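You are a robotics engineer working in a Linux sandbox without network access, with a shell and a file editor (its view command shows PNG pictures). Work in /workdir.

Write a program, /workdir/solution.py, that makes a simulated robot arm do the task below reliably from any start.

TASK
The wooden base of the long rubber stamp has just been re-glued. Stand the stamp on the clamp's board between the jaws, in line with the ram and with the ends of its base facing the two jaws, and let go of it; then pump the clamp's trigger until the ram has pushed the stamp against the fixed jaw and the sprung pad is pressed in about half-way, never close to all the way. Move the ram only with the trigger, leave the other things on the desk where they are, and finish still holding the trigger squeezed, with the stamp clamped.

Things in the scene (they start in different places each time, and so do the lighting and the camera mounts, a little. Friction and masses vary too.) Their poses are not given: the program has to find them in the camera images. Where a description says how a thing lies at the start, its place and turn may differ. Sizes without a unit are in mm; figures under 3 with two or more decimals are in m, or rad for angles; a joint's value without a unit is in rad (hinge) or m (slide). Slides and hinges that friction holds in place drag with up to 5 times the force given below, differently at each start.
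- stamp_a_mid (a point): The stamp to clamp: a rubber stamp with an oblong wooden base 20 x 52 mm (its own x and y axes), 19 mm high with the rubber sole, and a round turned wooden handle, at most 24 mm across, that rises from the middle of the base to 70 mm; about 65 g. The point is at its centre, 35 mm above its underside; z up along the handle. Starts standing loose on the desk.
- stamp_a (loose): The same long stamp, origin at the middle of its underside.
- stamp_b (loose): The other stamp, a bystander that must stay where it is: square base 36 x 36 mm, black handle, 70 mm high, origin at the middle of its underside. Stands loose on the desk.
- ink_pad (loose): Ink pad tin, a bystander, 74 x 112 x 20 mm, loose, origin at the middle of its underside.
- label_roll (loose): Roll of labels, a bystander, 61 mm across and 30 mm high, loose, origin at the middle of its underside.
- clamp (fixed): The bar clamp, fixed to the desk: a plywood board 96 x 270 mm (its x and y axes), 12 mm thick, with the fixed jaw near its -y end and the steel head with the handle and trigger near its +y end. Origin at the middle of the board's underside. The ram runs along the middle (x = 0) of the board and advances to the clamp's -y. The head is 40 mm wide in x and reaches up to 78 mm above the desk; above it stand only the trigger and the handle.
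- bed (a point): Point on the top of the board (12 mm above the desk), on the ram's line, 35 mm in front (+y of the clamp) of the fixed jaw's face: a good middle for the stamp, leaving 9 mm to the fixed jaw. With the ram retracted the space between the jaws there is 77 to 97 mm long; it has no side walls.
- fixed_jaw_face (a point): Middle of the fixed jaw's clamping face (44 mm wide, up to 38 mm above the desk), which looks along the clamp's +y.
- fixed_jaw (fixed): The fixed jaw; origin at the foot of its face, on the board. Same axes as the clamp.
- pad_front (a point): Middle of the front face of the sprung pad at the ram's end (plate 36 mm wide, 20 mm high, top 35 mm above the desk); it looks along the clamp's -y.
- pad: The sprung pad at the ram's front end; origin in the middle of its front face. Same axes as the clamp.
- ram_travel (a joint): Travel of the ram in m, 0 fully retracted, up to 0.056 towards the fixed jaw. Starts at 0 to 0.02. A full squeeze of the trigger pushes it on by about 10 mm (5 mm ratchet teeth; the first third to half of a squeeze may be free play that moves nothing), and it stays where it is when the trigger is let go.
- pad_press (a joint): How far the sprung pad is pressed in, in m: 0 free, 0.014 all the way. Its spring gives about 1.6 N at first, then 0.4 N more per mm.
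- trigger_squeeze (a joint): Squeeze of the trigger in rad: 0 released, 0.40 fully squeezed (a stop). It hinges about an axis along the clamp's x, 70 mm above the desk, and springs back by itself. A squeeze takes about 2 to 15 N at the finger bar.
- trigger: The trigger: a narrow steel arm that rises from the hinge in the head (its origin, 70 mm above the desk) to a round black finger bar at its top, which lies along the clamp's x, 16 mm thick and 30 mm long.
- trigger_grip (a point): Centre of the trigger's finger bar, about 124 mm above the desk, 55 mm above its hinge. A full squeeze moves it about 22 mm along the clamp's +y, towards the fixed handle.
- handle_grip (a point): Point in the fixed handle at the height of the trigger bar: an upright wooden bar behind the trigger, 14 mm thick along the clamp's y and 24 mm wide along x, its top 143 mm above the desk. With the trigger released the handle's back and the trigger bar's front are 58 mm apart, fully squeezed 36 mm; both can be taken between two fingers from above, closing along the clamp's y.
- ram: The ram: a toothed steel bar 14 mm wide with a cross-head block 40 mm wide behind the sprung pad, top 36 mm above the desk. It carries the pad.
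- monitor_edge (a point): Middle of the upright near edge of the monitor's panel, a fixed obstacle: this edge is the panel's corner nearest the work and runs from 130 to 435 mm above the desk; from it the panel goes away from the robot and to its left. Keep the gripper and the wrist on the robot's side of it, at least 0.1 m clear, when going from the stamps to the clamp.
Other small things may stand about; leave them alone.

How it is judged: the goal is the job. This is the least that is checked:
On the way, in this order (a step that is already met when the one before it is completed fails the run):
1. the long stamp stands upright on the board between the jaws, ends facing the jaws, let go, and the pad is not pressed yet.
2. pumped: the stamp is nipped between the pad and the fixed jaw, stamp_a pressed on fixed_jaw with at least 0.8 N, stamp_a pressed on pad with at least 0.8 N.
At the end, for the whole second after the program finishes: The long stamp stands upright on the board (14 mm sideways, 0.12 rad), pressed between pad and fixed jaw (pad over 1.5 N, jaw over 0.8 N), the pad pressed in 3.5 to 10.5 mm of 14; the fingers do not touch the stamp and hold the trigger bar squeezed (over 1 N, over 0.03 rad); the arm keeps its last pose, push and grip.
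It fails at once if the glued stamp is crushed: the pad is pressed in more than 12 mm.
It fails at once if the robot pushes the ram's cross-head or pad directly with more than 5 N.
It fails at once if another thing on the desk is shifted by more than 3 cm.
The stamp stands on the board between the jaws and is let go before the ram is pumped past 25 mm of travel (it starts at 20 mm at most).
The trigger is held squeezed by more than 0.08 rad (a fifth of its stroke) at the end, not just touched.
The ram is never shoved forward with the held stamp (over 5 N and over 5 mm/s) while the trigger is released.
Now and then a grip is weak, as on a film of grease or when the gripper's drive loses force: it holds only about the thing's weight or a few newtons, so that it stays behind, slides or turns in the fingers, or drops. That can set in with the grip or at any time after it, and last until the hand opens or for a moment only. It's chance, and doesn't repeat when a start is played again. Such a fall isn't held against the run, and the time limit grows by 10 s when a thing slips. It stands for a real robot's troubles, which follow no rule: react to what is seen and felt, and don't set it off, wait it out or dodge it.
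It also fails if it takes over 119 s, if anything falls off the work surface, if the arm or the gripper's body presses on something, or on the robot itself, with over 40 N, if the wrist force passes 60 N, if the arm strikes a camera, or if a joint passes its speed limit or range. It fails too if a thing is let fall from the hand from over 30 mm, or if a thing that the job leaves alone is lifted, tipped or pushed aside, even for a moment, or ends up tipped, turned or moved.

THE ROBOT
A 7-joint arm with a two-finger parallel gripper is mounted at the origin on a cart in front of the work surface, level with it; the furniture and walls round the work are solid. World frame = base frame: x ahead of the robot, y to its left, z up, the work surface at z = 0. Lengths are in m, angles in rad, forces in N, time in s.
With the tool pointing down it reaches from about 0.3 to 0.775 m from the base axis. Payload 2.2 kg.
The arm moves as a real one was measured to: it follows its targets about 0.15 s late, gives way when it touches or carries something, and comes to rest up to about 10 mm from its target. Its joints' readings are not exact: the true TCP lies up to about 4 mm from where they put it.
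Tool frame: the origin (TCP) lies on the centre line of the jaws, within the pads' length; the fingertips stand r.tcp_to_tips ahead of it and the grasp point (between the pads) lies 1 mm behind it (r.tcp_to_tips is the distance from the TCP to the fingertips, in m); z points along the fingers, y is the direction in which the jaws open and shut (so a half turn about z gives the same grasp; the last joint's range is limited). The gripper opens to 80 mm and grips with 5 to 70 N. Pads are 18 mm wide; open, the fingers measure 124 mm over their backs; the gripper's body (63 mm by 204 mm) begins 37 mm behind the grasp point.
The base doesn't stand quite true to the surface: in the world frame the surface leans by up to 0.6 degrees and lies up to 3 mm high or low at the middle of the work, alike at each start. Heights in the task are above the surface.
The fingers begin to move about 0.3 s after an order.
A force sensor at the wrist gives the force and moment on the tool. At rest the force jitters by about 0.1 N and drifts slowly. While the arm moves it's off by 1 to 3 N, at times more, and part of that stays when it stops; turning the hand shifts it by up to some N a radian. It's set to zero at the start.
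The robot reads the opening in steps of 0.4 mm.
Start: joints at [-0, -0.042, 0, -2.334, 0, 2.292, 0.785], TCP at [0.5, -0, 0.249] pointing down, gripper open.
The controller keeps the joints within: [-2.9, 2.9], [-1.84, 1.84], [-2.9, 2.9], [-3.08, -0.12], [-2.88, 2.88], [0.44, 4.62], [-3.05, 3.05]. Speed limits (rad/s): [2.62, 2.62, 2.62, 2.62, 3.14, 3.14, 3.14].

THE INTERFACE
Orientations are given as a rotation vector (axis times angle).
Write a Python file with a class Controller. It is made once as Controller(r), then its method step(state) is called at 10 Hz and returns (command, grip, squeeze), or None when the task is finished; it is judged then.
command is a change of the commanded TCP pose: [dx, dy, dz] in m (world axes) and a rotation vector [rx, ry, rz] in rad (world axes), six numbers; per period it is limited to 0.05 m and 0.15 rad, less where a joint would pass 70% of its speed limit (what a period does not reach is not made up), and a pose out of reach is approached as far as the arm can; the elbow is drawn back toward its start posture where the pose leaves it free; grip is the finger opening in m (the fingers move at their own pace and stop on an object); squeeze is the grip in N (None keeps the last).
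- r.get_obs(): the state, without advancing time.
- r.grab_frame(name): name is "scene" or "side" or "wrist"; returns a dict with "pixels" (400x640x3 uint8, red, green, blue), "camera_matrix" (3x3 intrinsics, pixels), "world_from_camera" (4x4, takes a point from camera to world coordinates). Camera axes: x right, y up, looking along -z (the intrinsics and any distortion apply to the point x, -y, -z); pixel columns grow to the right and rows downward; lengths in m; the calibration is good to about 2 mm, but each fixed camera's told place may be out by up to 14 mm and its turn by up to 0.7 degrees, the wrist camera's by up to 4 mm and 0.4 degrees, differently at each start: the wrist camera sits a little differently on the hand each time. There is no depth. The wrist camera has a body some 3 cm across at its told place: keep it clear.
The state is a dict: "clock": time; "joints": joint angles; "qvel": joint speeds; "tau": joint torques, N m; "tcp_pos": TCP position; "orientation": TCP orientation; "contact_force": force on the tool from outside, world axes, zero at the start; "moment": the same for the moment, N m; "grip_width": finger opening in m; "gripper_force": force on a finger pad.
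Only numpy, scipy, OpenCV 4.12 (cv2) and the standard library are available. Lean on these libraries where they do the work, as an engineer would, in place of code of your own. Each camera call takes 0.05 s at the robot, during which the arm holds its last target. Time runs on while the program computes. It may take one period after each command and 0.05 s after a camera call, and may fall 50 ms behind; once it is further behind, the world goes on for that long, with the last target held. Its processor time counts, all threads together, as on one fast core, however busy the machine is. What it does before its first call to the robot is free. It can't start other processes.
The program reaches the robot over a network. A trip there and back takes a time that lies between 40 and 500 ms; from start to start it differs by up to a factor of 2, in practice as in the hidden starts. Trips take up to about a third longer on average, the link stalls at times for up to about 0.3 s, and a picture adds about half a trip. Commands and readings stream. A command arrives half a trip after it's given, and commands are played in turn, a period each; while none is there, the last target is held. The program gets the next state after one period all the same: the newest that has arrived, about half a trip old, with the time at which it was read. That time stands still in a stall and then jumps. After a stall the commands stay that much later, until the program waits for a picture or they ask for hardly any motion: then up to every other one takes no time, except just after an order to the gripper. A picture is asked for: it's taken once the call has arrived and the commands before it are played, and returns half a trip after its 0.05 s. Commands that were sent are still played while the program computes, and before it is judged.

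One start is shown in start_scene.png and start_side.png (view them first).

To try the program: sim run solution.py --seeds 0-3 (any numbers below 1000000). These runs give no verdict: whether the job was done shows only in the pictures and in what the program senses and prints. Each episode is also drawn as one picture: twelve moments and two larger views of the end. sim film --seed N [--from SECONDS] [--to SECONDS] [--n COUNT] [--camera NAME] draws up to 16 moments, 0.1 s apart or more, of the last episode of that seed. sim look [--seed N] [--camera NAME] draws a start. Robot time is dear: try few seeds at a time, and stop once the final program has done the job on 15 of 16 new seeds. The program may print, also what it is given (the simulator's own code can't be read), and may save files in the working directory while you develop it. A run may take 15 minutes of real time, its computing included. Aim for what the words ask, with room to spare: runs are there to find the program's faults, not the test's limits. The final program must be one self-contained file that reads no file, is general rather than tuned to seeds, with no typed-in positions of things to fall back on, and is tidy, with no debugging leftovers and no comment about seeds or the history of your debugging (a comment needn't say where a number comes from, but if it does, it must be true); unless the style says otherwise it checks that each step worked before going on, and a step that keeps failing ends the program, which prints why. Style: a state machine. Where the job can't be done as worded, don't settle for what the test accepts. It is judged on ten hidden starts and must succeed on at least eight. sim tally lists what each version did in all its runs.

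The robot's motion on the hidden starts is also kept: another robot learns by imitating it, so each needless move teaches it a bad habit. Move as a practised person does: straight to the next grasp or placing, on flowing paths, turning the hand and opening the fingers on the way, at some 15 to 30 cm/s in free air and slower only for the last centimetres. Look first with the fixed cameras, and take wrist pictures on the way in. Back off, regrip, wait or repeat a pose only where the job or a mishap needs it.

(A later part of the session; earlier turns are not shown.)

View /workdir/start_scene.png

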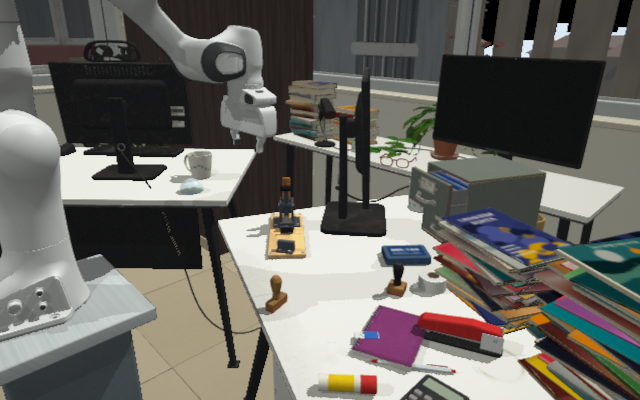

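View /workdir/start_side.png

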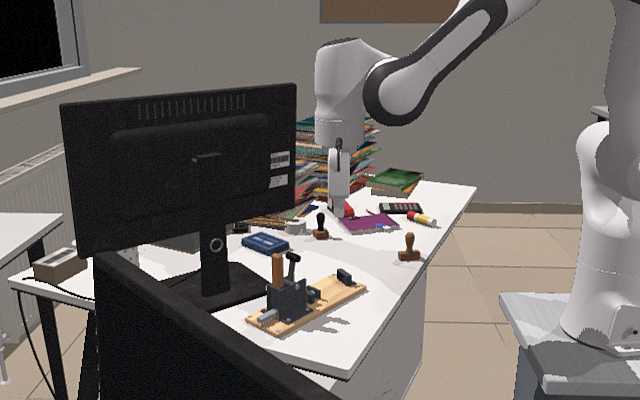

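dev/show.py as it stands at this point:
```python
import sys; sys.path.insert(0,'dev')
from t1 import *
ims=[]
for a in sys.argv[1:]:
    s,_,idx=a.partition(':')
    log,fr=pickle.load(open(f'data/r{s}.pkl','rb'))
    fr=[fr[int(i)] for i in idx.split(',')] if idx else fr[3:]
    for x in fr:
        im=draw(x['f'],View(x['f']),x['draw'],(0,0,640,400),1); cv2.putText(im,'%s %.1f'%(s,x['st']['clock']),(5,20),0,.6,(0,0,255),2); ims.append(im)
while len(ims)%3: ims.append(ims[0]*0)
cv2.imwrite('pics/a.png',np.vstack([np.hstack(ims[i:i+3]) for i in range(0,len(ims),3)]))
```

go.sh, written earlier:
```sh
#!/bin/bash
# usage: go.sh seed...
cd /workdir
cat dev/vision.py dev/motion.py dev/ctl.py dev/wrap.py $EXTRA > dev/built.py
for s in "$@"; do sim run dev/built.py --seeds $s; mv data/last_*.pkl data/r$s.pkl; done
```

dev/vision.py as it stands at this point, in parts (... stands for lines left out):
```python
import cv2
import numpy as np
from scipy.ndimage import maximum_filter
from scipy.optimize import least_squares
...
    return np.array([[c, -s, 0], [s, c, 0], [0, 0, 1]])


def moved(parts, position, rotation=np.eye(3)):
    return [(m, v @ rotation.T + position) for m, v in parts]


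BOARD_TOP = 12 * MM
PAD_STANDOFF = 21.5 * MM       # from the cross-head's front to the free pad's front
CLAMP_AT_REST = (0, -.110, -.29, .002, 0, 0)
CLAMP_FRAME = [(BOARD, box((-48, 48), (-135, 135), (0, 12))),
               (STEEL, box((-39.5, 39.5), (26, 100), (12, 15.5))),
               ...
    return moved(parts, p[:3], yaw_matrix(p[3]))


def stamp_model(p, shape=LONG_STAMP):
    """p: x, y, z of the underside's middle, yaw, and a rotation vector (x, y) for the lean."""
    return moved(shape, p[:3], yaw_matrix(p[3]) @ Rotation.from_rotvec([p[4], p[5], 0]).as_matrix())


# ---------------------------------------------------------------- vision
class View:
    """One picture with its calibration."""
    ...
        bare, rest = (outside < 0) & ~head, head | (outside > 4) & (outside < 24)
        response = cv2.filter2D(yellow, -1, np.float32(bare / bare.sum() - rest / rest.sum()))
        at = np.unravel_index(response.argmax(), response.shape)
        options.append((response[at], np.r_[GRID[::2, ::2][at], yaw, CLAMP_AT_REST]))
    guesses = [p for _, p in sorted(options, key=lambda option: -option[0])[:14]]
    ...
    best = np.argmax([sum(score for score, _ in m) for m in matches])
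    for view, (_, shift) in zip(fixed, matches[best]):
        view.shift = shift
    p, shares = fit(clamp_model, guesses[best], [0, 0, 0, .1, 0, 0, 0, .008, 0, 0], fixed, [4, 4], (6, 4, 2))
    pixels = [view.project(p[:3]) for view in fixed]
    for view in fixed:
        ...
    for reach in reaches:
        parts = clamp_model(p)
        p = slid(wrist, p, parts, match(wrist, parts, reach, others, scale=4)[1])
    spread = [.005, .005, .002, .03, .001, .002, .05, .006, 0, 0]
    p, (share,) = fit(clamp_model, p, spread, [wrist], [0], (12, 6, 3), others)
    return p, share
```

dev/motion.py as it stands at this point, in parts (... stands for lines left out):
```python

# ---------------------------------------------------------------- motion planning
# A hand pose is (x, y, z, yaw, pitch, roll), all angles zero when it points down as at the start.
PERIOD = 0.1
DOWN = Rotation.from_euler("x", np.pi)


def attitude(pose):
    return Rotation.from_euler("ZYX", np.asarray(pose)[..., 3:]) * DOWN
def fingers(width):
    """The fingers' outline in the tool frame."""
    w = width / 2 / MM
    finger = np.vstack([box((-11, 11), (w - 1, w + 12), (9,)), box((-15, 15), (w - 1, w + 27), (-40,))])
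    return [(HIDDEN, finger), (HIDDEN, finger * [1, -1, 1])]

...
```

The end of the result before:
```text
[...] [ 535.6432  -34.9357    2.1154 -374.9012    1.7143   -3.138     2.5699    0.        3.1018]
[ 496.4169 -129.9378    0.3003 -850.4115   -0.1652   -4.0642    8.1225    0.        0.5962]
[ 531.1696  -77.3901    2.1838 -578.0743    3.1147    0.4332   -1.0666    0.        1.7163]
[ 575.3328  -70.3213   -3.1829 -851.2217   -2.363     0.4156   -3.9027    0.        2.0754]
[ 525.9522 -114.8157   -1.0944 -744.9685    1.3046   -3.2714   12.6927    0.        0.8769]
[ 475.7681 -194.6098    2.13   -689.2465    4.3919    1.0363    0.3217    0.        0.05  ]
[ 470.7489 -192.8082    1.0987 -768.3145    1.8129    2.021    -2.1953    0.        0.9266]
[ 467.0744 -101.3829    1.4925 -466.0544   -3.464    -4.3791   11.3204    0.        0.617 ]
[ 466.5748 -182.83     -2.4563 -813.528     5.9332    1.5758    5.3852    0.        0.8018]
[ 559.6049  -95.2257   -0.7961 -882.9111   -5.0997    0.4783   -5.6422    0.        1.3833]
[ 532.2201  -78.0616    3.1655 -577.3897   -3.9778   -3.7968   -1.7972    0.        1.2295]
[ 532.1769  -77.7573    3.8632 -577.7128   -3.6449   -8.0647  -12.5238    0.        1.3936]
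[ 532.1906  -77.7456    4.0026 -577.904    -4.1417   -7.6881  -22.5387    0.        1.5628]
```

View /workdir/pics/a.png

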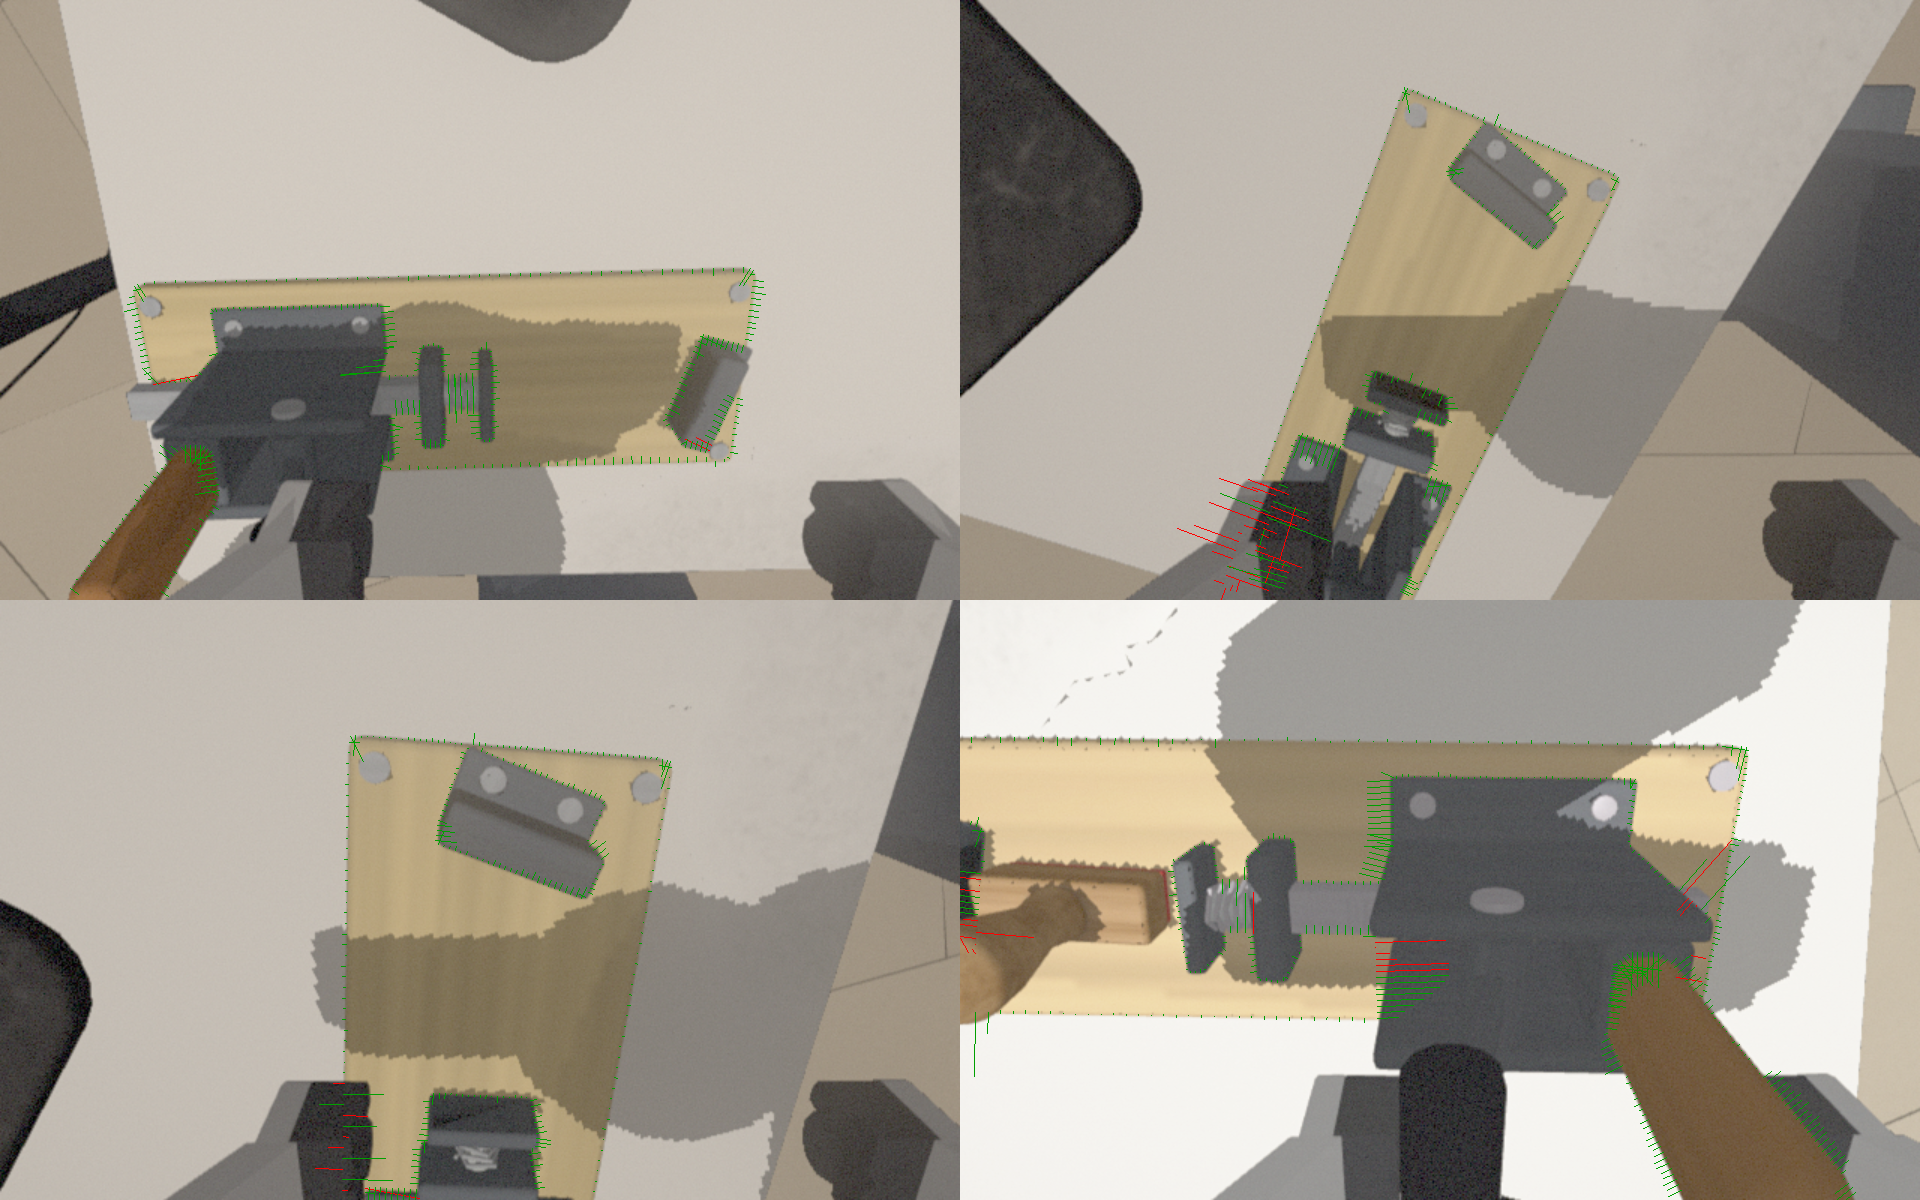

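```bash
cd /workdir; python3 - <<'E'
s=open('dev/vision.py').read()
a=s.index('BOARD_TOP = '); b=s.index('def stamp_model')
s=s[:a]+'''# The sizes are those of the visible outlines, a little inside the parts' rounded edges.
BOARD_TOP = 12 * MM
PAD_STANDOFF = 21.4 * MM       # from the cross-head's front to the free pad's front
CLAMP_FRAME = [(BOARD, box((-48, 48), (-135, 135), (2.5, 9.5))),
               (STEEL, box((-38.7, 38.7), (27.3, 100.4), (12, 15.2))),
               (STEEL, box((-19.5, 19.5), (27.3, 100), (12, 77.2))),
               (GRIP, np.vstack([box((-11.5, 11.5), (83, 90), (77, 140)), box((-8.5, 8.5), (80, 93), (77, 140))]))]
TRIGGER_BAR = [(BLACK, turned((-14.3, 7.5), (14.3, 7.5))[:, [2, 0, 1]])]
JAW = [(STEEL, box((-21.7, 21.7), (-11.6, 0), (12, 37))), (STEEL, box((-21.7, 21.7), (-24.4, -11.6), (12, 15.5)))]
RAM = [(STEEL, box((-19.2, 19.2), (0, 8.7), (14, 35.2))), (STEEL, box((-6.6, 6.6), (8, 125), (17.3, 28.7)))]
PAD = [(STEEL, box((-17.3, 17.3), (0, 4.8), (15, 34.2))), (STEEL, box((-7, 7), (4, 16), (19, 29)))]
HANDLE = [turned((19, 8.5), (23, 8), (27, 6.5)),
          turned((27, 6.5), (52, 11.3), (58, 12), (63, 10.7), (67.5, 7.5), (70, 2.5))]
LONG_STAMP = [(WOOD, box((-9.7, 9.7), (-25.7, 25.7), (1, 18.5)))] + [(WOOD, v) for v in HANDLE]
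OTHER_STAMP = [(WOOD, box((-18, 18), (-18, 18), (1, 18.5)))] + [(BLACK, v) for v in HANDLE]

# The clamp's parameters: x, y, z and yaw; then, in its own frame, the y and the yaw of the fixed
# jaw's face (it is mounted askew), the y of the cross-head's front, the pad's press and the squeeze.
YAW, JAW_Y, JAW_YAW, RAM_Y, PRESS, SQUEEZE = range(3, 9)
CLAMP_INNARDS = (-.108, -.3, .003, 0, 0)


def ram_model(p):
    parts = moved(RAM, [0, p[RAM_Y], 0]) + moved(PAD, [0, p[RAM_Y] - PAD_STANDOFF + p[PRESS], 0])
    return moved(parts, p[:3], yaw_matrix(p[YAW]))


def frame_model(p):
    lean = p[SQUEEZE] - 0.2
    parts = (CLAMP_FRAME + moved(JAW, [0, p[JAW_Y], 0], yaw_matrix(p[JAW_YAW]))
             + moved(TRIGGER_BAR, MM * np.array([0, 54 + 55 * np.sin(lean), 70 + 55 * np.cos(lean)])))
    return moved(parts, p[:3], yaw_matrix(p[YAW]))


def clamp_model(p):
    return frame_model(p) + ram_model(p)


def on_clamp(p, x, y, z):
    return p[:3] + yaw_matrix(p[YAW]) @ [x, y, z]


def nip_y(p):
    """The y of the cross-head's front at which the pad just nips the stamp against the jaw."""
    return p[JAW_Y] + 9 * MM * abs(np.tan(p[JAW_YAW])) + 52 * MM + PAD_STANDOFF


def stamp_axes(p):
    """A stamp's parameters are x, y, z of the middle of its underside, its yaw, and its lean as a
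    rotation vector (x, y) in its own frame."""
    return yaw_matrix(p[YAW]) @ cv2.Rodrigues(np.array([p[4], p[5], 0.]))[0]


def stamp_model(p, shape=LONG_STAMP):
    return moved(shape, p[:3], stamp_axes(p))


'''+s[s.index('# ---------------------------------------------------------------- vision'):]
s=s.replace('CLAMP_AT_REST','CLAMP_INNARDS').replace('[0, 0, 0, .1, 0, 0, 0, .008, 0, 0], fixed','[0, 0, 0, .1, 0, 0, .008, 0, 0], fixed').replace('[.005, .005, .002, .03, .001, .002, .05, .006, 0, 0]','[.005, .005, .002, .03, .003, .05, .006, 0, 0]')
s=s[:s.rindex('def nip_y')]+'''def refine_held(wrist, p, closing, others):
    """The parameters of the stamp in the hand, and the share of its outline found. If it is not
    as it was taken, it is sought turned about its handle and swung about the `closing` axis."""
    def attempt(guess, lean):
        q, (share,) = fit(stamp_model, guess, [.003, .003, .003, .1, lean, lean], [wrist], [0], (10, 5, 3), others)
        return q, share

    best = attempt(p, .02)
    if best[1] < .65:
        grasp = p[:3] + stamp_axes(p) @ [0, 0, .052]
        guesses = []
        for turn in np.arange(-5, 7) * np.pi / 12:
            for swing in (0, -.2, .2, -.4, .4):
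                for slide in (0, .009):
                    q = np.r_[grasp, p[YAW] + turn, swing * (closing @ yaw_matrix(p[YAW] + turn))[:2]]
                    q[:3] -= stamp_axes(q) @ [0, 0, .052 + slide]
                    guesses.append(q)
        guesses.sort(key=lambda q: -match(wrist, stamp_model(q), 6, others, scale=3)[0])
        best = max([best] + [attempt(q, .1) for q in guesses[:8]], key=lambda result: result[1])
    return best


def measure_ram(wrist, p, least, most, others):
    """The clamp's parameters as seen from the trigger, the ram having gone on by between `least`
    and `most`, and the share of the ram's and the pad's outline found."""
    def advanced(by):
        q = p.copy()
        q[RAM_Y] -= by
        q[PRESS] = np.clip(p[PRESS] + by if p[PRESS] > 2 * MM else nip_y(p) - q[RAM_Y], 0, .014)
        return q

    p, _ = fit(frame_model, p, [.003, .003, .002, .01, 0, 0, 0, 0, 0], [wrist], [0], (6, 3),
               ram_model(advanced((least + most) / 2)) + others)
    options = [advanced(by) for by in np.arange(least, most + MM, 1.5 * MM)]
    spot = wrist.project(np.vstack([v for q in (options[0], options[-1]) for _, v in ram_model(q)[::2]]))
    corner = np.maximum(spot.min(0) - 6, 0).astype(int)
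    yellow = wrist.colour[corner[1]:int(spot[:, 1].max()) + 6, corner[0]:int(spot[:, 0].max()) + 6, 1]
    p = max(options, key=lambda q: np.corrcoef(
        LOOK[wrist.render(clamp_model(q), corner, yellow.shape), 1].ravel(), yellow.ravel())[0, 1])
    stamp = np.r_[on_clamp(p, 0, p[RAM_Y] - PAD_STANDOFF + p[PRESS] - 26 * MM, BOARD_TOP), p[YAW], 0, 0]
    p, (share,) = fit(ram_model, p, [.001, 0, 0, 0, 0, 0, .003, .003, 0], [wrist], [0], (6, 3, 2),
                      frame_model(p) + stamp_model(stamp))
    return p, share
'''
open('dev/vision.py','w').write(s)
s=open('dev/motion.py').read()
s=s.replace('''PERIOD = 0.1
''','''PERIOD = 0.1
TURN_SPEED, EASE_TIME = 1.3, 0.45
GRASP_HEIGHT = 47 * MM         # of the TCP above the stamp's underside
''').replace("box((-11, 11), (w - 1, w + 12), (9,)), box((-15, 15), (w - 1, w + 27), (-40,))","box((-10, 10), (w - 1, w + 11), (9,)), box((-13, 13), (w - 1, w + 25), (-40,))")
open('dev/motion.py','w').write(s)
E
cat > dev/ctl.py <<'E'


# ---------------------------------------------------------------- the task
FREE_SPEED, NEAR_SPEED, TOUCH_SPEED = 0.28, 0.10, 0.02
LAG = 6                        # periods from a command until its result is read
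SAG = 4 * MM                   # how far the arm drifts towards its base when it goes down
TRIM_LIMIT = np.array([.015, .015, .015, .05, .05, .05])
BUMP_FORCE = 18.0
STAMP_OPENING, STAMP_FORCE = 56 * MM, 30.0
HANDLE_BACK = 93 * MM          # in the clamp's y
TRIGGER_HEIGHT, TRIGGER_FORCE = 125 * MM, 30.0
SPAN_RELEASED, SPAN_SQUEEZED = 58 * MM, 35.5 * MM      # finger opening over handle and trigger
STROKE, GEARING = 10 * MM, 0.58                        # ram travel per squeeze, and per finger travel
PRESS_WANTED, PRESS_LOW, PRESS_HIGH = 7 * MM, 5.5 * MM, 10 * MM
TRIES = 4


class Mishap(Exception):
    """A step did not work: why, and the state that deals with it (None gives up)."""


class Controller:
    """A state machine. A state is a generator that yields once per period and returns the next state:

    survey -> approach -> grasp -> carry -> place -> reach_trigger -> pinch -> pump -> tighten -> hold

    A stamp that is lost or badly placed is found again by `search`."""

    def __init__(self, r):
        cv2.setNumThreads(1)
        self.r = r
        self.state = r.get_obs()
        self.goal = np.r_[self.state["tcp_pos"], 0, 0, 0]
        self.goals = deque([self.goal] * LAG, LAG)
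        self.targets = deque([(self.state["tcp_pos"], Rotation.from_rotvec(self.state["orientation"]))] * LAG, LAG)
        self.trim = np.zeros(6)
        self.free = True           # the hand leans on nothing
        self.holding = False
        self.grip, self.force = 0.08, STAMP_FORCE
        self.mount = None
        self.machine = self.run()

    def step(self, state):
        self.state = state
        if next(self.machine, True):
            return None
        return self.command(), self.grip, self.force

    def run(self):
        state, failures = self.survey, Counter()
        while state:
            self.note(state.__name__)
            try:
                state = yield from state()
            except Mishap as mishap:
                why, remedy = mishap.args
                failures[state] += 1
                gave_up = remedy is None or failures[state] >= TRIES
                print(f"{state.__name__}: {why}; " + ("giving up" if gave_up else f"going to {remedy.__name__}"))
                state = None if gave_up else remedy

    # ---- moving and sensing

    def command(self):
        """The step to the goal, trimmed by how far the arm stays off its targets where they stand still."""
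        if self.free:
            position, turn = self.targets[0]
            off = np.r_[position - self.state["tcp_pos"],
                        (turn * Rotation.from_rotvec(self.state["orientation"]).inv()).as_rotvec()]
            motion = self.goal - self.goals[0]
            pace = np.r_[motion[:3] / .008, [np.linalg.norm(motion[4:]) / .03] * 2, motion[3] / .03]
            gain = .3 / (1 + pace ** 2) / (1 + (np.linalg.norm(motion[:3]) / .07) ** 2)
            self.trim = (self.trim + gain * (off - self.trim)).clip(-TRIM_LIMIT, TRIM_LIMIT)
        position, turn = self.targets[-1]
        change = np.r_[self.goal[:3] + self.trim[:3] - position,
                       (Rotation.from_rotvec(self.trim[3:]) * attitude(self.goal) * turn.inv()).as_rotvec()]
        change /= max(1, np.linalg.norm(change[:3]) / .049, np.linalg.norm(change[3:]) / .149)
        self.targets.append((position + change[:3], Rotation.from_rotvec(change[3:]) * turn))
        self.goals.append(self.goal)
        return change

    def follow(self, poses):
        for self.goal in poses:
            yield
            if np.linalg.norm(self.state["contact_force"]) > BUMP_FORCE:
                self.goal = np.r_[self.state["tcp_pos"], self.goals[0][3:]]
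                raise Mishap("the hand met something", self.back_off)
            self.check_hold()

    def check_hold(self):
        if self.holding and self.state["grip_width"] < 10 * MM:
            self.stamp[:2] = self.lost_at if self.lost_at is not None else self.state["tcp_pos"][:2]
            raise Mishap("the stamp slipped out", self.search)
        self.lost_at = self.state["tcp_pos"][:2] if self.state["gripper_force"] > 1 else self.lost_at

    def travel(self, end, extra=()):
        boxes = hand_boxes(self.state["grip_width"] if self.holding else self.grip, self.holding)
        floor = self.clamp[2] + (GRASP_HEIGHT + .045 if self.holding else .095)
        self.free = True
        yield from self.follow(timed(plan(self.goal, end, boxes, [*self.obstacles(), *extra], floor), FREE_SPEED))

    def descend(self, end):
        """Line up in the first half of the way down."""
        u = np.linspace(0, 1, 30)[:, None]
        poses = end + (self.goal - end) * (1 - 2 * u).clip(0) ** 2
        poses[:, 2] = np.linspace(self.goal[2], end[2], 30)
        self.trim[:2] = SAG * end[:2] / np.linalg.norm(end[:2])
        yield from self.follow(timed(poses, NEAR_SPEED))

    def wait(self, done, seconds):
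        for _ in range(round(seconds / PERIOD)):
            if done():
                return True
            yield
        return done()

    def near_goal(self, within):
        return np.linalg.norm(self.state["tcp_pos"] - self.goal[:3]) < within

    def look(self, name="wrist"):
        """A picture; for the wrist's, the tool's pose at that moment is kept too."""
        frame = self.r.grab_frame(name)
        self.state = self.r.get_obs()
        self.targets.extend([self.targets[-1]] * 3)
        self.goals.extend([self.goal] * 3)
        if name == "wrist":
            if self.mount is None:
                self.mount = np.linalg.solve(frame["world_from_camera"], self.tool_now())
            self.tool = frame["world_from_camera"] @ self.mount
        return View(frame)

    def tool_now(self):
        return transform(self.state["tcp_pos"], Rotation.from_rotvec(self.state["orientation"]).as_matrix())

    def seen_fingers(self):
        return moved(fingers(self.state["grip_width"]), self.tool[:3, 3], self.tool[:3, :3])

    # ---- places

    def obstacles(self):
        """The clamp, the other stamp and the monitor, each as (points, margin to keep)."""
        clamp = np.vstack([box((-20, 20), (26, 63, 100), (78,)), box((-12, 12), (79, 93), (110, 143)),
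                           box((-15, 15), (35, 50), (105, 132)), box((-20, 0, 20), (-118, -104, -25, 10), (38,))])
        other = turned((19, 25), (45, 12), (68, 12))[::3] + self.other[:3]
        panel = np.array([self.monitor + [d, d, z] for d in (0, .04, .08) for z in (.13, .17, .21, .26, .32, .4)])
        return [(clamp @ yaw_matrix(self.clamp[YAW]).T + self.clamp[:3], .025), (other, .025), (panel, .1)]

    def bed(self):
        """Where the stamp is to stand: a little in front of the fixed jaw."""
        return on_clamp(self.clamp, 0, self.clamp[JAW_Y] + 36 * MM, BOARD_TOP)

    def at_trigger(self, span, height=TRIGGER_HEIGHT):
        """The hand's pose with one finger at the handle's back and the camera on the side of the pad."""
        return np.r_[on_clamp(self.clamp, 0, HANDLE_BACK - span / 2, height), self.trigger_yaw(), 0, 0]

    def trigger_yaw(self):
        return wrapped(self.clamp[YAW] + np.pi - 1) + 1

    def crowding(self, poses):
        boxes = hand_boxes(STAMP_OPENING, False)
        return sum(12 * (1 - clearance(poses, boxes, points) / min(margin, .07)).clip(0) ** 2
                   for points, margin in self.obstacles())

    def grasp_yaw(self):
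        """The round handle can be taken from any side: seek room for the hand and the least turning."""
        yaw = np.radians(np.arange(-100, 151, 5.))
        across = (yaw - self.stamp[YAW]) % np.pi
        placed = self.trigger_yaw() - np.pi + across
        grasps = np.c_[np.tile(self.stamp[:3] + [0, 0, GRASP_HEIGHT], (len(yaw), 1)), yaw, np.zeros((len(yaw), 2))]
        turning = abs(yaw - self.goal[3]) + abs(placed - yaw) + np.pi - across
        return yaw[(turning + self.crowding(grasps) + 20 * (abs(across - np.pi / 2) - .75).clip(0)).argmin()]

    def placing_pose(self):
        """The hand's pose that stands the stamp, as it is held, on the bed."""
        poses = []
        for yaw in (self.clamp[YAW], self.clamp[YAW] + np.pi):
            tool = transform(self.bed(), yaw_matrix(yaw)) @ np.linalg.inv(self.held)
            pose = np.r_[tool[:3, 3], (Rotation.from_matrix(tool[:3, :3]) * DOWN).as_euler("ZYX")]
            pose[3] = wrapped(pose[3] - 1) + 1
            poses.append(pose)
        return min(poses, key=lambda pose: abs(pose[3] - self.trigger_yaw() + np.pi / 2))

    # ---- states: the stamp

    def survey(self):
        """Find everything from where the arm stands."""
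        yield
        fixed = [self.look("scene"), self.look("side")]
        wrist = self.look()
        self.clamp, share = find_clamp(fixed)
        if share < .5:
            raise Mishap("the clamp was not found", self.survey)
        closer, share = refine_clamp(wrist, self.clamp, (80, 32))
        self.note(self.clamp[:4], closer, share)
        if share > .6:
            for view in fixed:
                view.shift += view.project(self.clamp[:3]) - view.project(closer[:3])
            self.clamp = closer
        self.shifts = [view.shift for view in fixed]
        self.monitor = find_monitor_edge(fixed)
        self.other, _ = find_standing(fixed, OTHER_STAMP, self.clamp)
        self.stamp, quality = find_standing(fixed, LONG_STAMP, self.clamp, stamp_model(self.other, OTHER_STAMP))
        self.note(self.monitor, self.other[:2], _, self.stamp, quality)
        if quality < .8:
            raise Mishap("the long stamp was not found", self.survey)
        return self.approach

    def approach(self):
        """Go over the stamp and look at it from close by."""
        self.grip = STAMP_OPENING
        yield from self.travel(np.r_[self.stamp[:3] + [0, 0, .105], self.grasp_yaw(), 0, 0])
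        wrist = self.look()
        others = clamp_model(self.clamp) + stamp_model(self.other, OTHER_STAMP) + self.seen_fingers()
        stamp, share = refine_stamp(wrist, self.stamp, 75, (-.4, 0, .4), others)
        self.note(stamp, share, self.goal, ('draw', stamp_model(stamp) + self.seen_fingers()))
        if share < .5:
            raise Mishap("the stamp is not where it was expected", self.search)
        self.stamp = stamp
        return self.grasp

    def grasp(self):
        yield from self.descend(np.r_[self.stamp[:3] + [0, 0, GRASP_HEIGHT], self.goal[3:]])
        if not (yield from self.wait(lambda: self.near_goal(.012), 2)):
            raise Mishap("the hand did not get down to the stamp", self.search)
        self.grip = 0.0
        yield from self.wait(lambda: self.state["gripper_force"] > 5 or self.state["grip_width"] < 23 * MM, 2)
        self.note(self.state["tcp_pos"] - self.goal[:3], self.state["grip_width"])
        if not 12 * MM < self.state["grip_width"] < 28 * MM:
            raise Mishap("the fingers did not close on the handle", self.search)
        tool = self.tool_now()
        self.held = np.linalg.solve(tool, transform(np.r_[tool[:2, 3], self.stamp[2]], yaw_matrix(self.stamp[YAW])))
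        self.holding, self.lost_at = True, self.stamp[:2].copy()
        return self.carry

    def carry(self):
        """Bring the stamp over the bed, and see how it lies in the hand and where the bed is."""
        yield from self.travel(self.placing_pose() + [0, 0, .045, 0, 0, 0])
        wrist = self.look()
        self.check_hold()
        expected = stamp_parameters(self.tool @ self.held)
        hand = self.seen_fingers()
        clamp, share = refine_clamp(wrist, self.clamp, (32,), hand + stamp_model(expected))
        self.note(clamp - self.clamp, share)
        if share > .5:
            self.clamp = clamp
        stamp, share = refine_held(wrist, expected, self.tool[:3, 1], hand + clamp_model(self.clamp))
        self.note(stamp - expected, share, self.state["grip_width"], ('draw', hand + stamp_model(stamp) + clamp_model(clamp)))
        if share > .55:
            self.held = np.linalg.solve(self.tool, transform(stamp[:3], stamp_axes(stamp)))
        return self.place

    def place(self):
        """Lower the stamp until the board is felt, then let go."""
        pose = self.placing_pose()
        yield from self.descend(pose + [0, 0, .003, 0, 0, 0])
        self.free = False
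        unloaded = self.state["contact_force"][2]
        while self.state["contact_force"][2] < unloaded + 2.5 and self.goal[2] > pose[2] - .02:
            yield from self.follow([self.goal - [0, 0, TOUCH_SPEED * PERIOD, 0, 0, 0]])
            unloaded = min(unloaded, self.state["contact_force"][2])
        self.note(self.state["tcp_pos"] - pose[:3], self.goal[2] - pose[2], self.state["contact_force"][2], unloaded)
        if self.state["tcp_pos"][2] > pose[2] + .017:
            raise Mishap("the stamp came down on something", self.carry)
        self.holding = False
        self.grip = STAMP_OPENING
        self.goal = np.r_[self.goal[:2], self.state["tcp_pos"][2] - .003, self.goal[3:]]
        self.stamp = np.r_[self.bed(), self.clamp[YAW], 0, 0]
        if not (yield from self.wait(lambda: self.state["grip_width"] > 28 * MM, 3)):
            raise Mishap("the fingers do not open", None)
        return self.reach_trigger

    def back_off(self):
        """After a bump, go straight up and start afresh."""
        for self.goal in timed(np.array([self.goal, self.goal + [0, 0, .05, 0, 0, 0]]), NEAR_SPEED):
            yield
        yield from self.wait(lambda: self.near_goal(.01), 1)
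        return self.carry if self.holding else self.search

    def search(self):
        raise Mishap("lost", None)
        yield

    # ---- states: the trigger

    def reach_trigger(self):
        """Go over the trigger; from there, check how the stamp stands."""
        self.grip = 0.08
        stamp = turned((40, 12), (68, 12))[::4] + self.stamp[:3]
        yield from self.travel(self.at_trigger(SPAN_RELEASED, .172), [(stamp, .03)])
        wrist = self.look()
        hand = self.seen_fingers()
        clamp, share = refine_clamp(wrist, self.clamp, (32,), hand + stamp_model(self.stamp))
        self.note(clamp - self.clamp, share)
        if share < .5:
            raise Mishap("the clamp is not seen clearly", self.reach_trigger)
        self.clamp = clamp
        self.stamp, share = refine_stamp(wrist, self.stamp, 24, (-.2, 0, .2), hand + clamp_model(clamp))
        sideways, along, _ = (self.stamp[:3] - self.bed()) @ yaw_matrix(clamp[YAW])
        askew = wrapped(self.stamp[YAW] - clamp[YAW], np.pi)
        self.note(sideways, along, askew, share, ('draw', stamp_model(self.stamp) + clamp_model(clamp)))
        if share < .5 or abs(sideways) > 7 * MM or abs(askew) > .17:
            raise Mishap("the stamp does not stand in line between the jaws", self.search)
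        return self.pinch

    def pinch(self):
        """Lower the fingers over the handle and the trigger."""
        yield from self.descend(self.at_trigger(SPAN_RELEASED))
        if not (yield from self.wait(lambda: self.near_goal(.008), 2)):
            raise Mishap("the hand did not get down to the trigger", self.back_off)
        self.grip, self.force = SPAN_RELEASED + 2 * MM, TRIGGER_FORCE
        self.seat = self.goal
        yield from self.wait(lambda: False, .2)
        return self.pump

    def move_trigger(self, span):
        """Bring the fingers to a span, the hand following so that one finger stays at the handle."""
        self.free = False
        shift = (SPAN_RELEASED - np.clip(span, SPAN_SQUEEZED, SPAN_RELEASED)) / 2
        end = self.seat + np.r_[yaw_matrix(self.clamp[YAW]) @ [0, shift, 0], 0, 0, 0]
        count = 2 + round(abs(span - self.grip) / (6 * MM))
        spans = np.linspace(self.grip, span, count + 1)[1:]
        poses = np.linspace(self.goal, end, count + 1)
        for self.grip, self.goal in zip([*spans, span], poses):
            yield

    def squeeze(self, span):
        """Close to a span; says whether the fingers got there."""
        yield from self.move_trigger(span)
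        return (yield from self.wait(lambda: self.state["grip_width"] < max(span, SPAN_SQUEEZED) + 1.3 * MM, 2))

    def release(self):
        yield from self.move_trigger(SPAN_RELEASED + 2 * MM)

    def read_ram(self, least, most):
        """See how far the ram has come; returns how far it went on."""
        for _ in range(TRIES):
            wrist = self.look()
            self.clamp[SQUEEZE] = max(SPAN_RELEASED - self.state["grip_width"], 0) / (55 * MM)
            clamp, share = measure_ram(wrist, self.clamp, least, most, self.seen_fingers())
            self.note(self.state["grip_width"], self.state["gripper_force"], self.state["contact_force"], 'ram', clamp[RAM_Y], 'press', clamp[PRESS], 'geom', nip_y(clamp) - clamp[RAM_Y], share, ('draw', ram_model(clamp)))
            if share > .5:
                advance, self.clamp = self.clamp[RAM_Y] - clamp[RAM_Y], clamp
                return advance
        raise Mishap("the pad cannot be seen", None)

    def still_to_go(self):
        p = self.clamp
        return PRESS_WANTED - (p[PRESS] if p[PRESS] > 2 * MM else nip_y(p) - p[RAM_Y])

    def pump(self):
        """Full squeezes, for as long as more than one is needed."""
        while self.still_to_go() > STROKE + 1.2 * MM:
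            closed = yield from self.squeeze(SPAN_SQUEEZED - 1.5 * MM)
            yield from self.release()
            advance = self.read_ram(0, STROKE + 4 * MM)
            if not closed or advance < 2 * MM:
                raise Mishap("the squeeze did not push the ram on", self.pump)
        return self.tighten

    def tighten(self):
        """The last squeeze goes only as far as the pad needs, and is held."""
        span = SPAN_SQUEEZED + STROKE / GEARING
        for _ in range(TRIES):
            push = max(self.still_to_go() - (.3 if self.clamp[PRESS] > 2 * MM else .7) * MM, 1.5 * MM)
            span = max(span - push / GEARING, SPAN_SQUEEZED)
            closed = yield from self.squeeze(span - .5 * MM)
            self.read_ram(0, push + 4 * MM)
            if self.clamp[PRESS] > PRESS_HIGH:
                raise Mishap("the pad is pressed in too far", None)
            if closed and self.clamp[PRESS] > PRESS_LOW:
                return self.hold
            if not closed or span < SPAN_SQUEEZED + MM:
                break
        yield from self.release()
        raise Mishap("the pad is not pressed in enough", self.pump)

    def hold(self):
        firm = yield from self.wait(lambda: self.state["gripper_force"] > 2, 1)
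        self.note(self.state["grip_width"], self.state["gripper_force"])
        if not firm:
            raise Mishap("the trigger is not held", None)
        print(f"clamped, the pad pressed in {self.clamp[PRESS] / MM:.1f} mm")
        return None
E
python3 - <<'E'
s=open('dev/vision.py').read()
s=s.replace("import cv2\n","from collections import Counter, deque\n\nimport cv2\n",1)
s=s.replace('''def moved(''','''def transform(position, rotation):
    return np.block([[rotation, np.reshape(position, (3, 1))], [np.zeros(3), 1]])


def moved(''',1)
s=s.replace('''def stamp_model(''','''def stamp_parameters(pose):
    """The parameters of a stamp from its 4 x 4 pose."""
    up = pose[:3, 2]
    axis = np.cross([0, 0, 1], up)
    lean = axis * np.arctan2(np.linalg.norm(axis), up[2]) / max(np.linalg.norm(axis), 1e-9)
    upright = Rotation.from_rotvec(-lean).as_matrix() @ pose[:3, :3]
    return np.r_[pose[:3, 3], np.arctan2(upright[1, 0], upright[0, 0]), (lean @ upright)[:2]]


def stamp_model(''',1)
open('dev/vision.py','w').write(s)
s=open('dev/ctl.py').read()
s=s.replace("        self.mount = None\n","        self.mount = self.lost_at = None\n")
open('dev/ctl.py','w').write(s)
E
dev/go.sh 0 1 2; python3 dev/show.py 0:3,4,5,-2,-1 1:3,4,5,-2,-1 2:3,4,5,-2,-1
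```

View /workdir/pics/a.png

```text
seed 0: ran (24.77 s, 0.62 s of it while the program computed)
  peaks (forces smoothed over 0.04 s; joint_speed as a share of its limit): {'wrist_N': 9.35, 'joint_speed': 0.42}
  printed:
    0.0 survey
    1.0 [ 0.485  -0.2347  0.     -0.8909] [ 0.4796 -0.2495 -0.0008 -0.8884 -0.108  -0.3     0.0121  0.      0.    ] 0.9006
    1.0 [ 0.614 -0.312  0.   ] [ 0.4786 -0.3827] 1.4324 [ 0.5404 -0.3994  0.      2.8274  0.      0.    ] 1.5473
    1.0 approach
    4.7 [ 0.546  -0.3997  0.0013  3.0457  0.      0.    ] 0.9018 [ 0.5404 -0.3994  0.105   1.9199  0.      0.    ]
    4.7 grasp
    6.8 [ 0.0003 -0.0005  0.0025] 0.0215
    6.8 carry
    8.8 [ 0.0016 -0.0004  0.0036  0.004   0.0008 -0.0259 -0.0096  0.      0.    ] 0.7962
    8.8 [ 0.0008  0.0008  0.0006 -0.0201  0.0103 -0.0066] 0.9452 0.0215
    8.8 place
    10.7 [-0.0034  0.0034 -0.0025] -0.017 3.4123 -1.9992
    11.4 reach_trigger
    13.6 [ 0.0028  0.0006 -0.0006 -0.0002 -0.0002  0.0158 -0.0005  0.      0.    ] 0.772
    13.6 -0.005 0.0003 0.0028 0.9677
    13.6 pinch
    15.0 pump
    17.2 0.0559 0.2858 [-2.7015 -4.0008 -0.49  ] ram -0.0084 press 0.0 geom -0.0228 0.9402
    19.4 0.0571 0.3581 [-3.1122 -3.7605 -0.5635] ram -0.0188 press -0.0001 geom -0.0124 0.9524
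    21.6 0.0582 0.5618 [-3.1923 -3.9312 -1.0387] ram -0.0288 press -0.0001 geom -0.0023 0.9621
    21.6 tighten
    23.4 0.0378 11.5633 [ 2.824  -4.5683 -4.5066] ram -0.0384 press 0.0084 geom 0.0073 1.0
    23.4 hold
    23.4 0.0378 11.5633
    clamped, the pad pressed in 8.4 mm
seed 0 drawn, picture: /workdir/pics/film_17_0.png
1 run
seed 1: ran (26.8 s, 1.33 s of it while the program computed)
  peaks (forces smoothed over 0.04 s; joint_speed as a share of its limit): {'wrist_N': 9.88, 'joint_speed': 0.32}
  printed:
    0.0 survey
    1.2 [ 0.5353 -0.0409  0.     -0.3783] [ 0.5356 -0.035   0.0017 -0.3738 -0.1071 -0.3269  0.0025  0.      0.    ] 0.9221
    1.2 [ 0.61  -0.304  0.   ] [ 0.5592 -0.491 ] 1.5037 [ 0.5233 -0.3718  0.      0.6283  0.      0.    ] 1.775
    1.2 approach
    4.8 [ 0.5223 -0.3731  0.0018  0.6303  0.      0.    ] 0.8476 [ 0.5233 -0.3718  0.105  -0.2618  0.      0.    ]
    4.8 grasp
    7.2 [ 0.0012 -0.0006  0.0014] 0.0215
    7.2 carry
    10.4 [-0.0003 -0.0056  0.0012  0.0027  0.0006  0.0077 -0.0002  0.      0.    ] 0.7848
    10.4 [-0.0003 -0.003   0.0057  0.002  -0.0141  0.0009] 0.9195 0.02
    10.4 place
    12.5 [-0.0002 -0.0015 -0.0051] -0.019 3.2997 -1.5764
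    13.2 reach_trigger
    15.3 [ 0.004  -0.0008 -0.0008 -0.0007 -0.0012 -0.0116 -0.0005  0.      0.    ] 0.807
    15.3 -0.0015 0.0006 0.028 0.8652
    15.3 pinch
    16.8 pump
    19.0 0.0582 0.1269 [-1.6273  2.752  -0.8093] ram -0.0083 press 0.0 geom -0.0229 0.918
    21.4 0.059 0.0 [-1.6655  2.7599 -0.3274] ram -0.0186 press -0.0002 geom -0.0127 0.9528
    23.7 0.0571 0.8341 [-2.0486  1.2174 -0.8093] ram -0.0286 press -0.0001 geom -0.0026 0.9624
    23.7 tighten
    25.3 0.037 12.1834 [ 5.6167  5.0201 -5.3053] ram -0.0381 press 0.0078 geom 0.0068 0.9917
    25.3 hold
    25.3 0.037 12.1834
    clamped, the pad pressed in 7.8 mm
seed 1 drawn, picture: /workdir/pics/film_18_1.png
1 run
seed 2: ran (26.86 s, 0.45 s of it while the program computed)
  peaks (forces smoothed over 0.04 s; joint_speed as a share of its limit): {'wrist_N': 11.19, 'joint_speed': 0.25}
  printed:
    0.0 survey
    1.0 [ 0.5067 -0.1024  0.     -0.8562] [ 0.4964 -0.1299  0.     -0.8499 -0.1091 -0.3108  0.0082  0.      0.    ] 0.9091
    1.0 [ 0.61  -0.308  0.   ] [ 0.3981 -0.4222] 1.2886 [ 0.4515 -0.3573  0.      0.9425  0.      0.    ] 1.5551
    1.0 approach
    3.7 [ 0.4496 -0.3624 -0.0015  1.0844  0.      0.    ] 0.7981 [ 0.4515 -0.3573  0.105   0.0873  0.      0.    ]
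    3.7 grasp
    6.1 [ 0.0021 -0.      0.0016] 0.0212
    6.1 carry
    8.3 [ 0.0038 -0.0015  0.0013  0.0018  0.0012 -0.0116 -0.0005  0.      0.    ] 0.825
    8.3 [-0.     -0.0026 -0.0002 -0.0226 -0.0044  0.0046] 0.9506 0.0212
    8.3 place
    10.0 [-0.0019 -0.0015 -0.0033] -0.013 3.486 -2.6654
    10.7 reach_trigger
    12.8 [ 0.0032  0.0014 -0.0011 -0.0015  0.0013  0.0244 -0.0004  0.      0.    ] 0.8677
    12.8 -0.0018 -0.0024 0.0319 0.9043
    12.8 pinch
    14.1 pump
    16.3 0.0575 0.4815 [-1.02    0.2713 -0.8671] ram -0.0026 press 0.0003 geom -0.0278 0.8492
    18.6 0.0559 0.2396 [-1.1827  0.9577 -1.1073] ram -0.0124 press 0.0003 geom -0.018 0.9402
    20.9 0.0559 0.2362 [-1.1403  0.2386 -0.5057] ram -0.0222 press 0.0002 geom -0.0082 0.9538
    23.0 0.0578 0.2184 [-1.5099  0.0146 -0.2307] ram -0.032 press 0.0038 geom 0.0016 0.9925
    23.0 tighten
    24.2 0.0472 2.2577 [-0.1223 -0.4193 -0.1241] ram -0.0322 press 0.0038 geom 0.0018 0.9926
    25.4 0.0427 12.0701 [ 4.7648 -1.4823 -6.0512] ram -0.0338 press 0.0056 geom 0.0034 0.9919
    25.4 hold
    25.4 0.0427 12.0701
    clamped, the pad pressed in 5.6 mm
seed 2 drawn, picture: /workdir/pics/film_19_2.png
1 run
```

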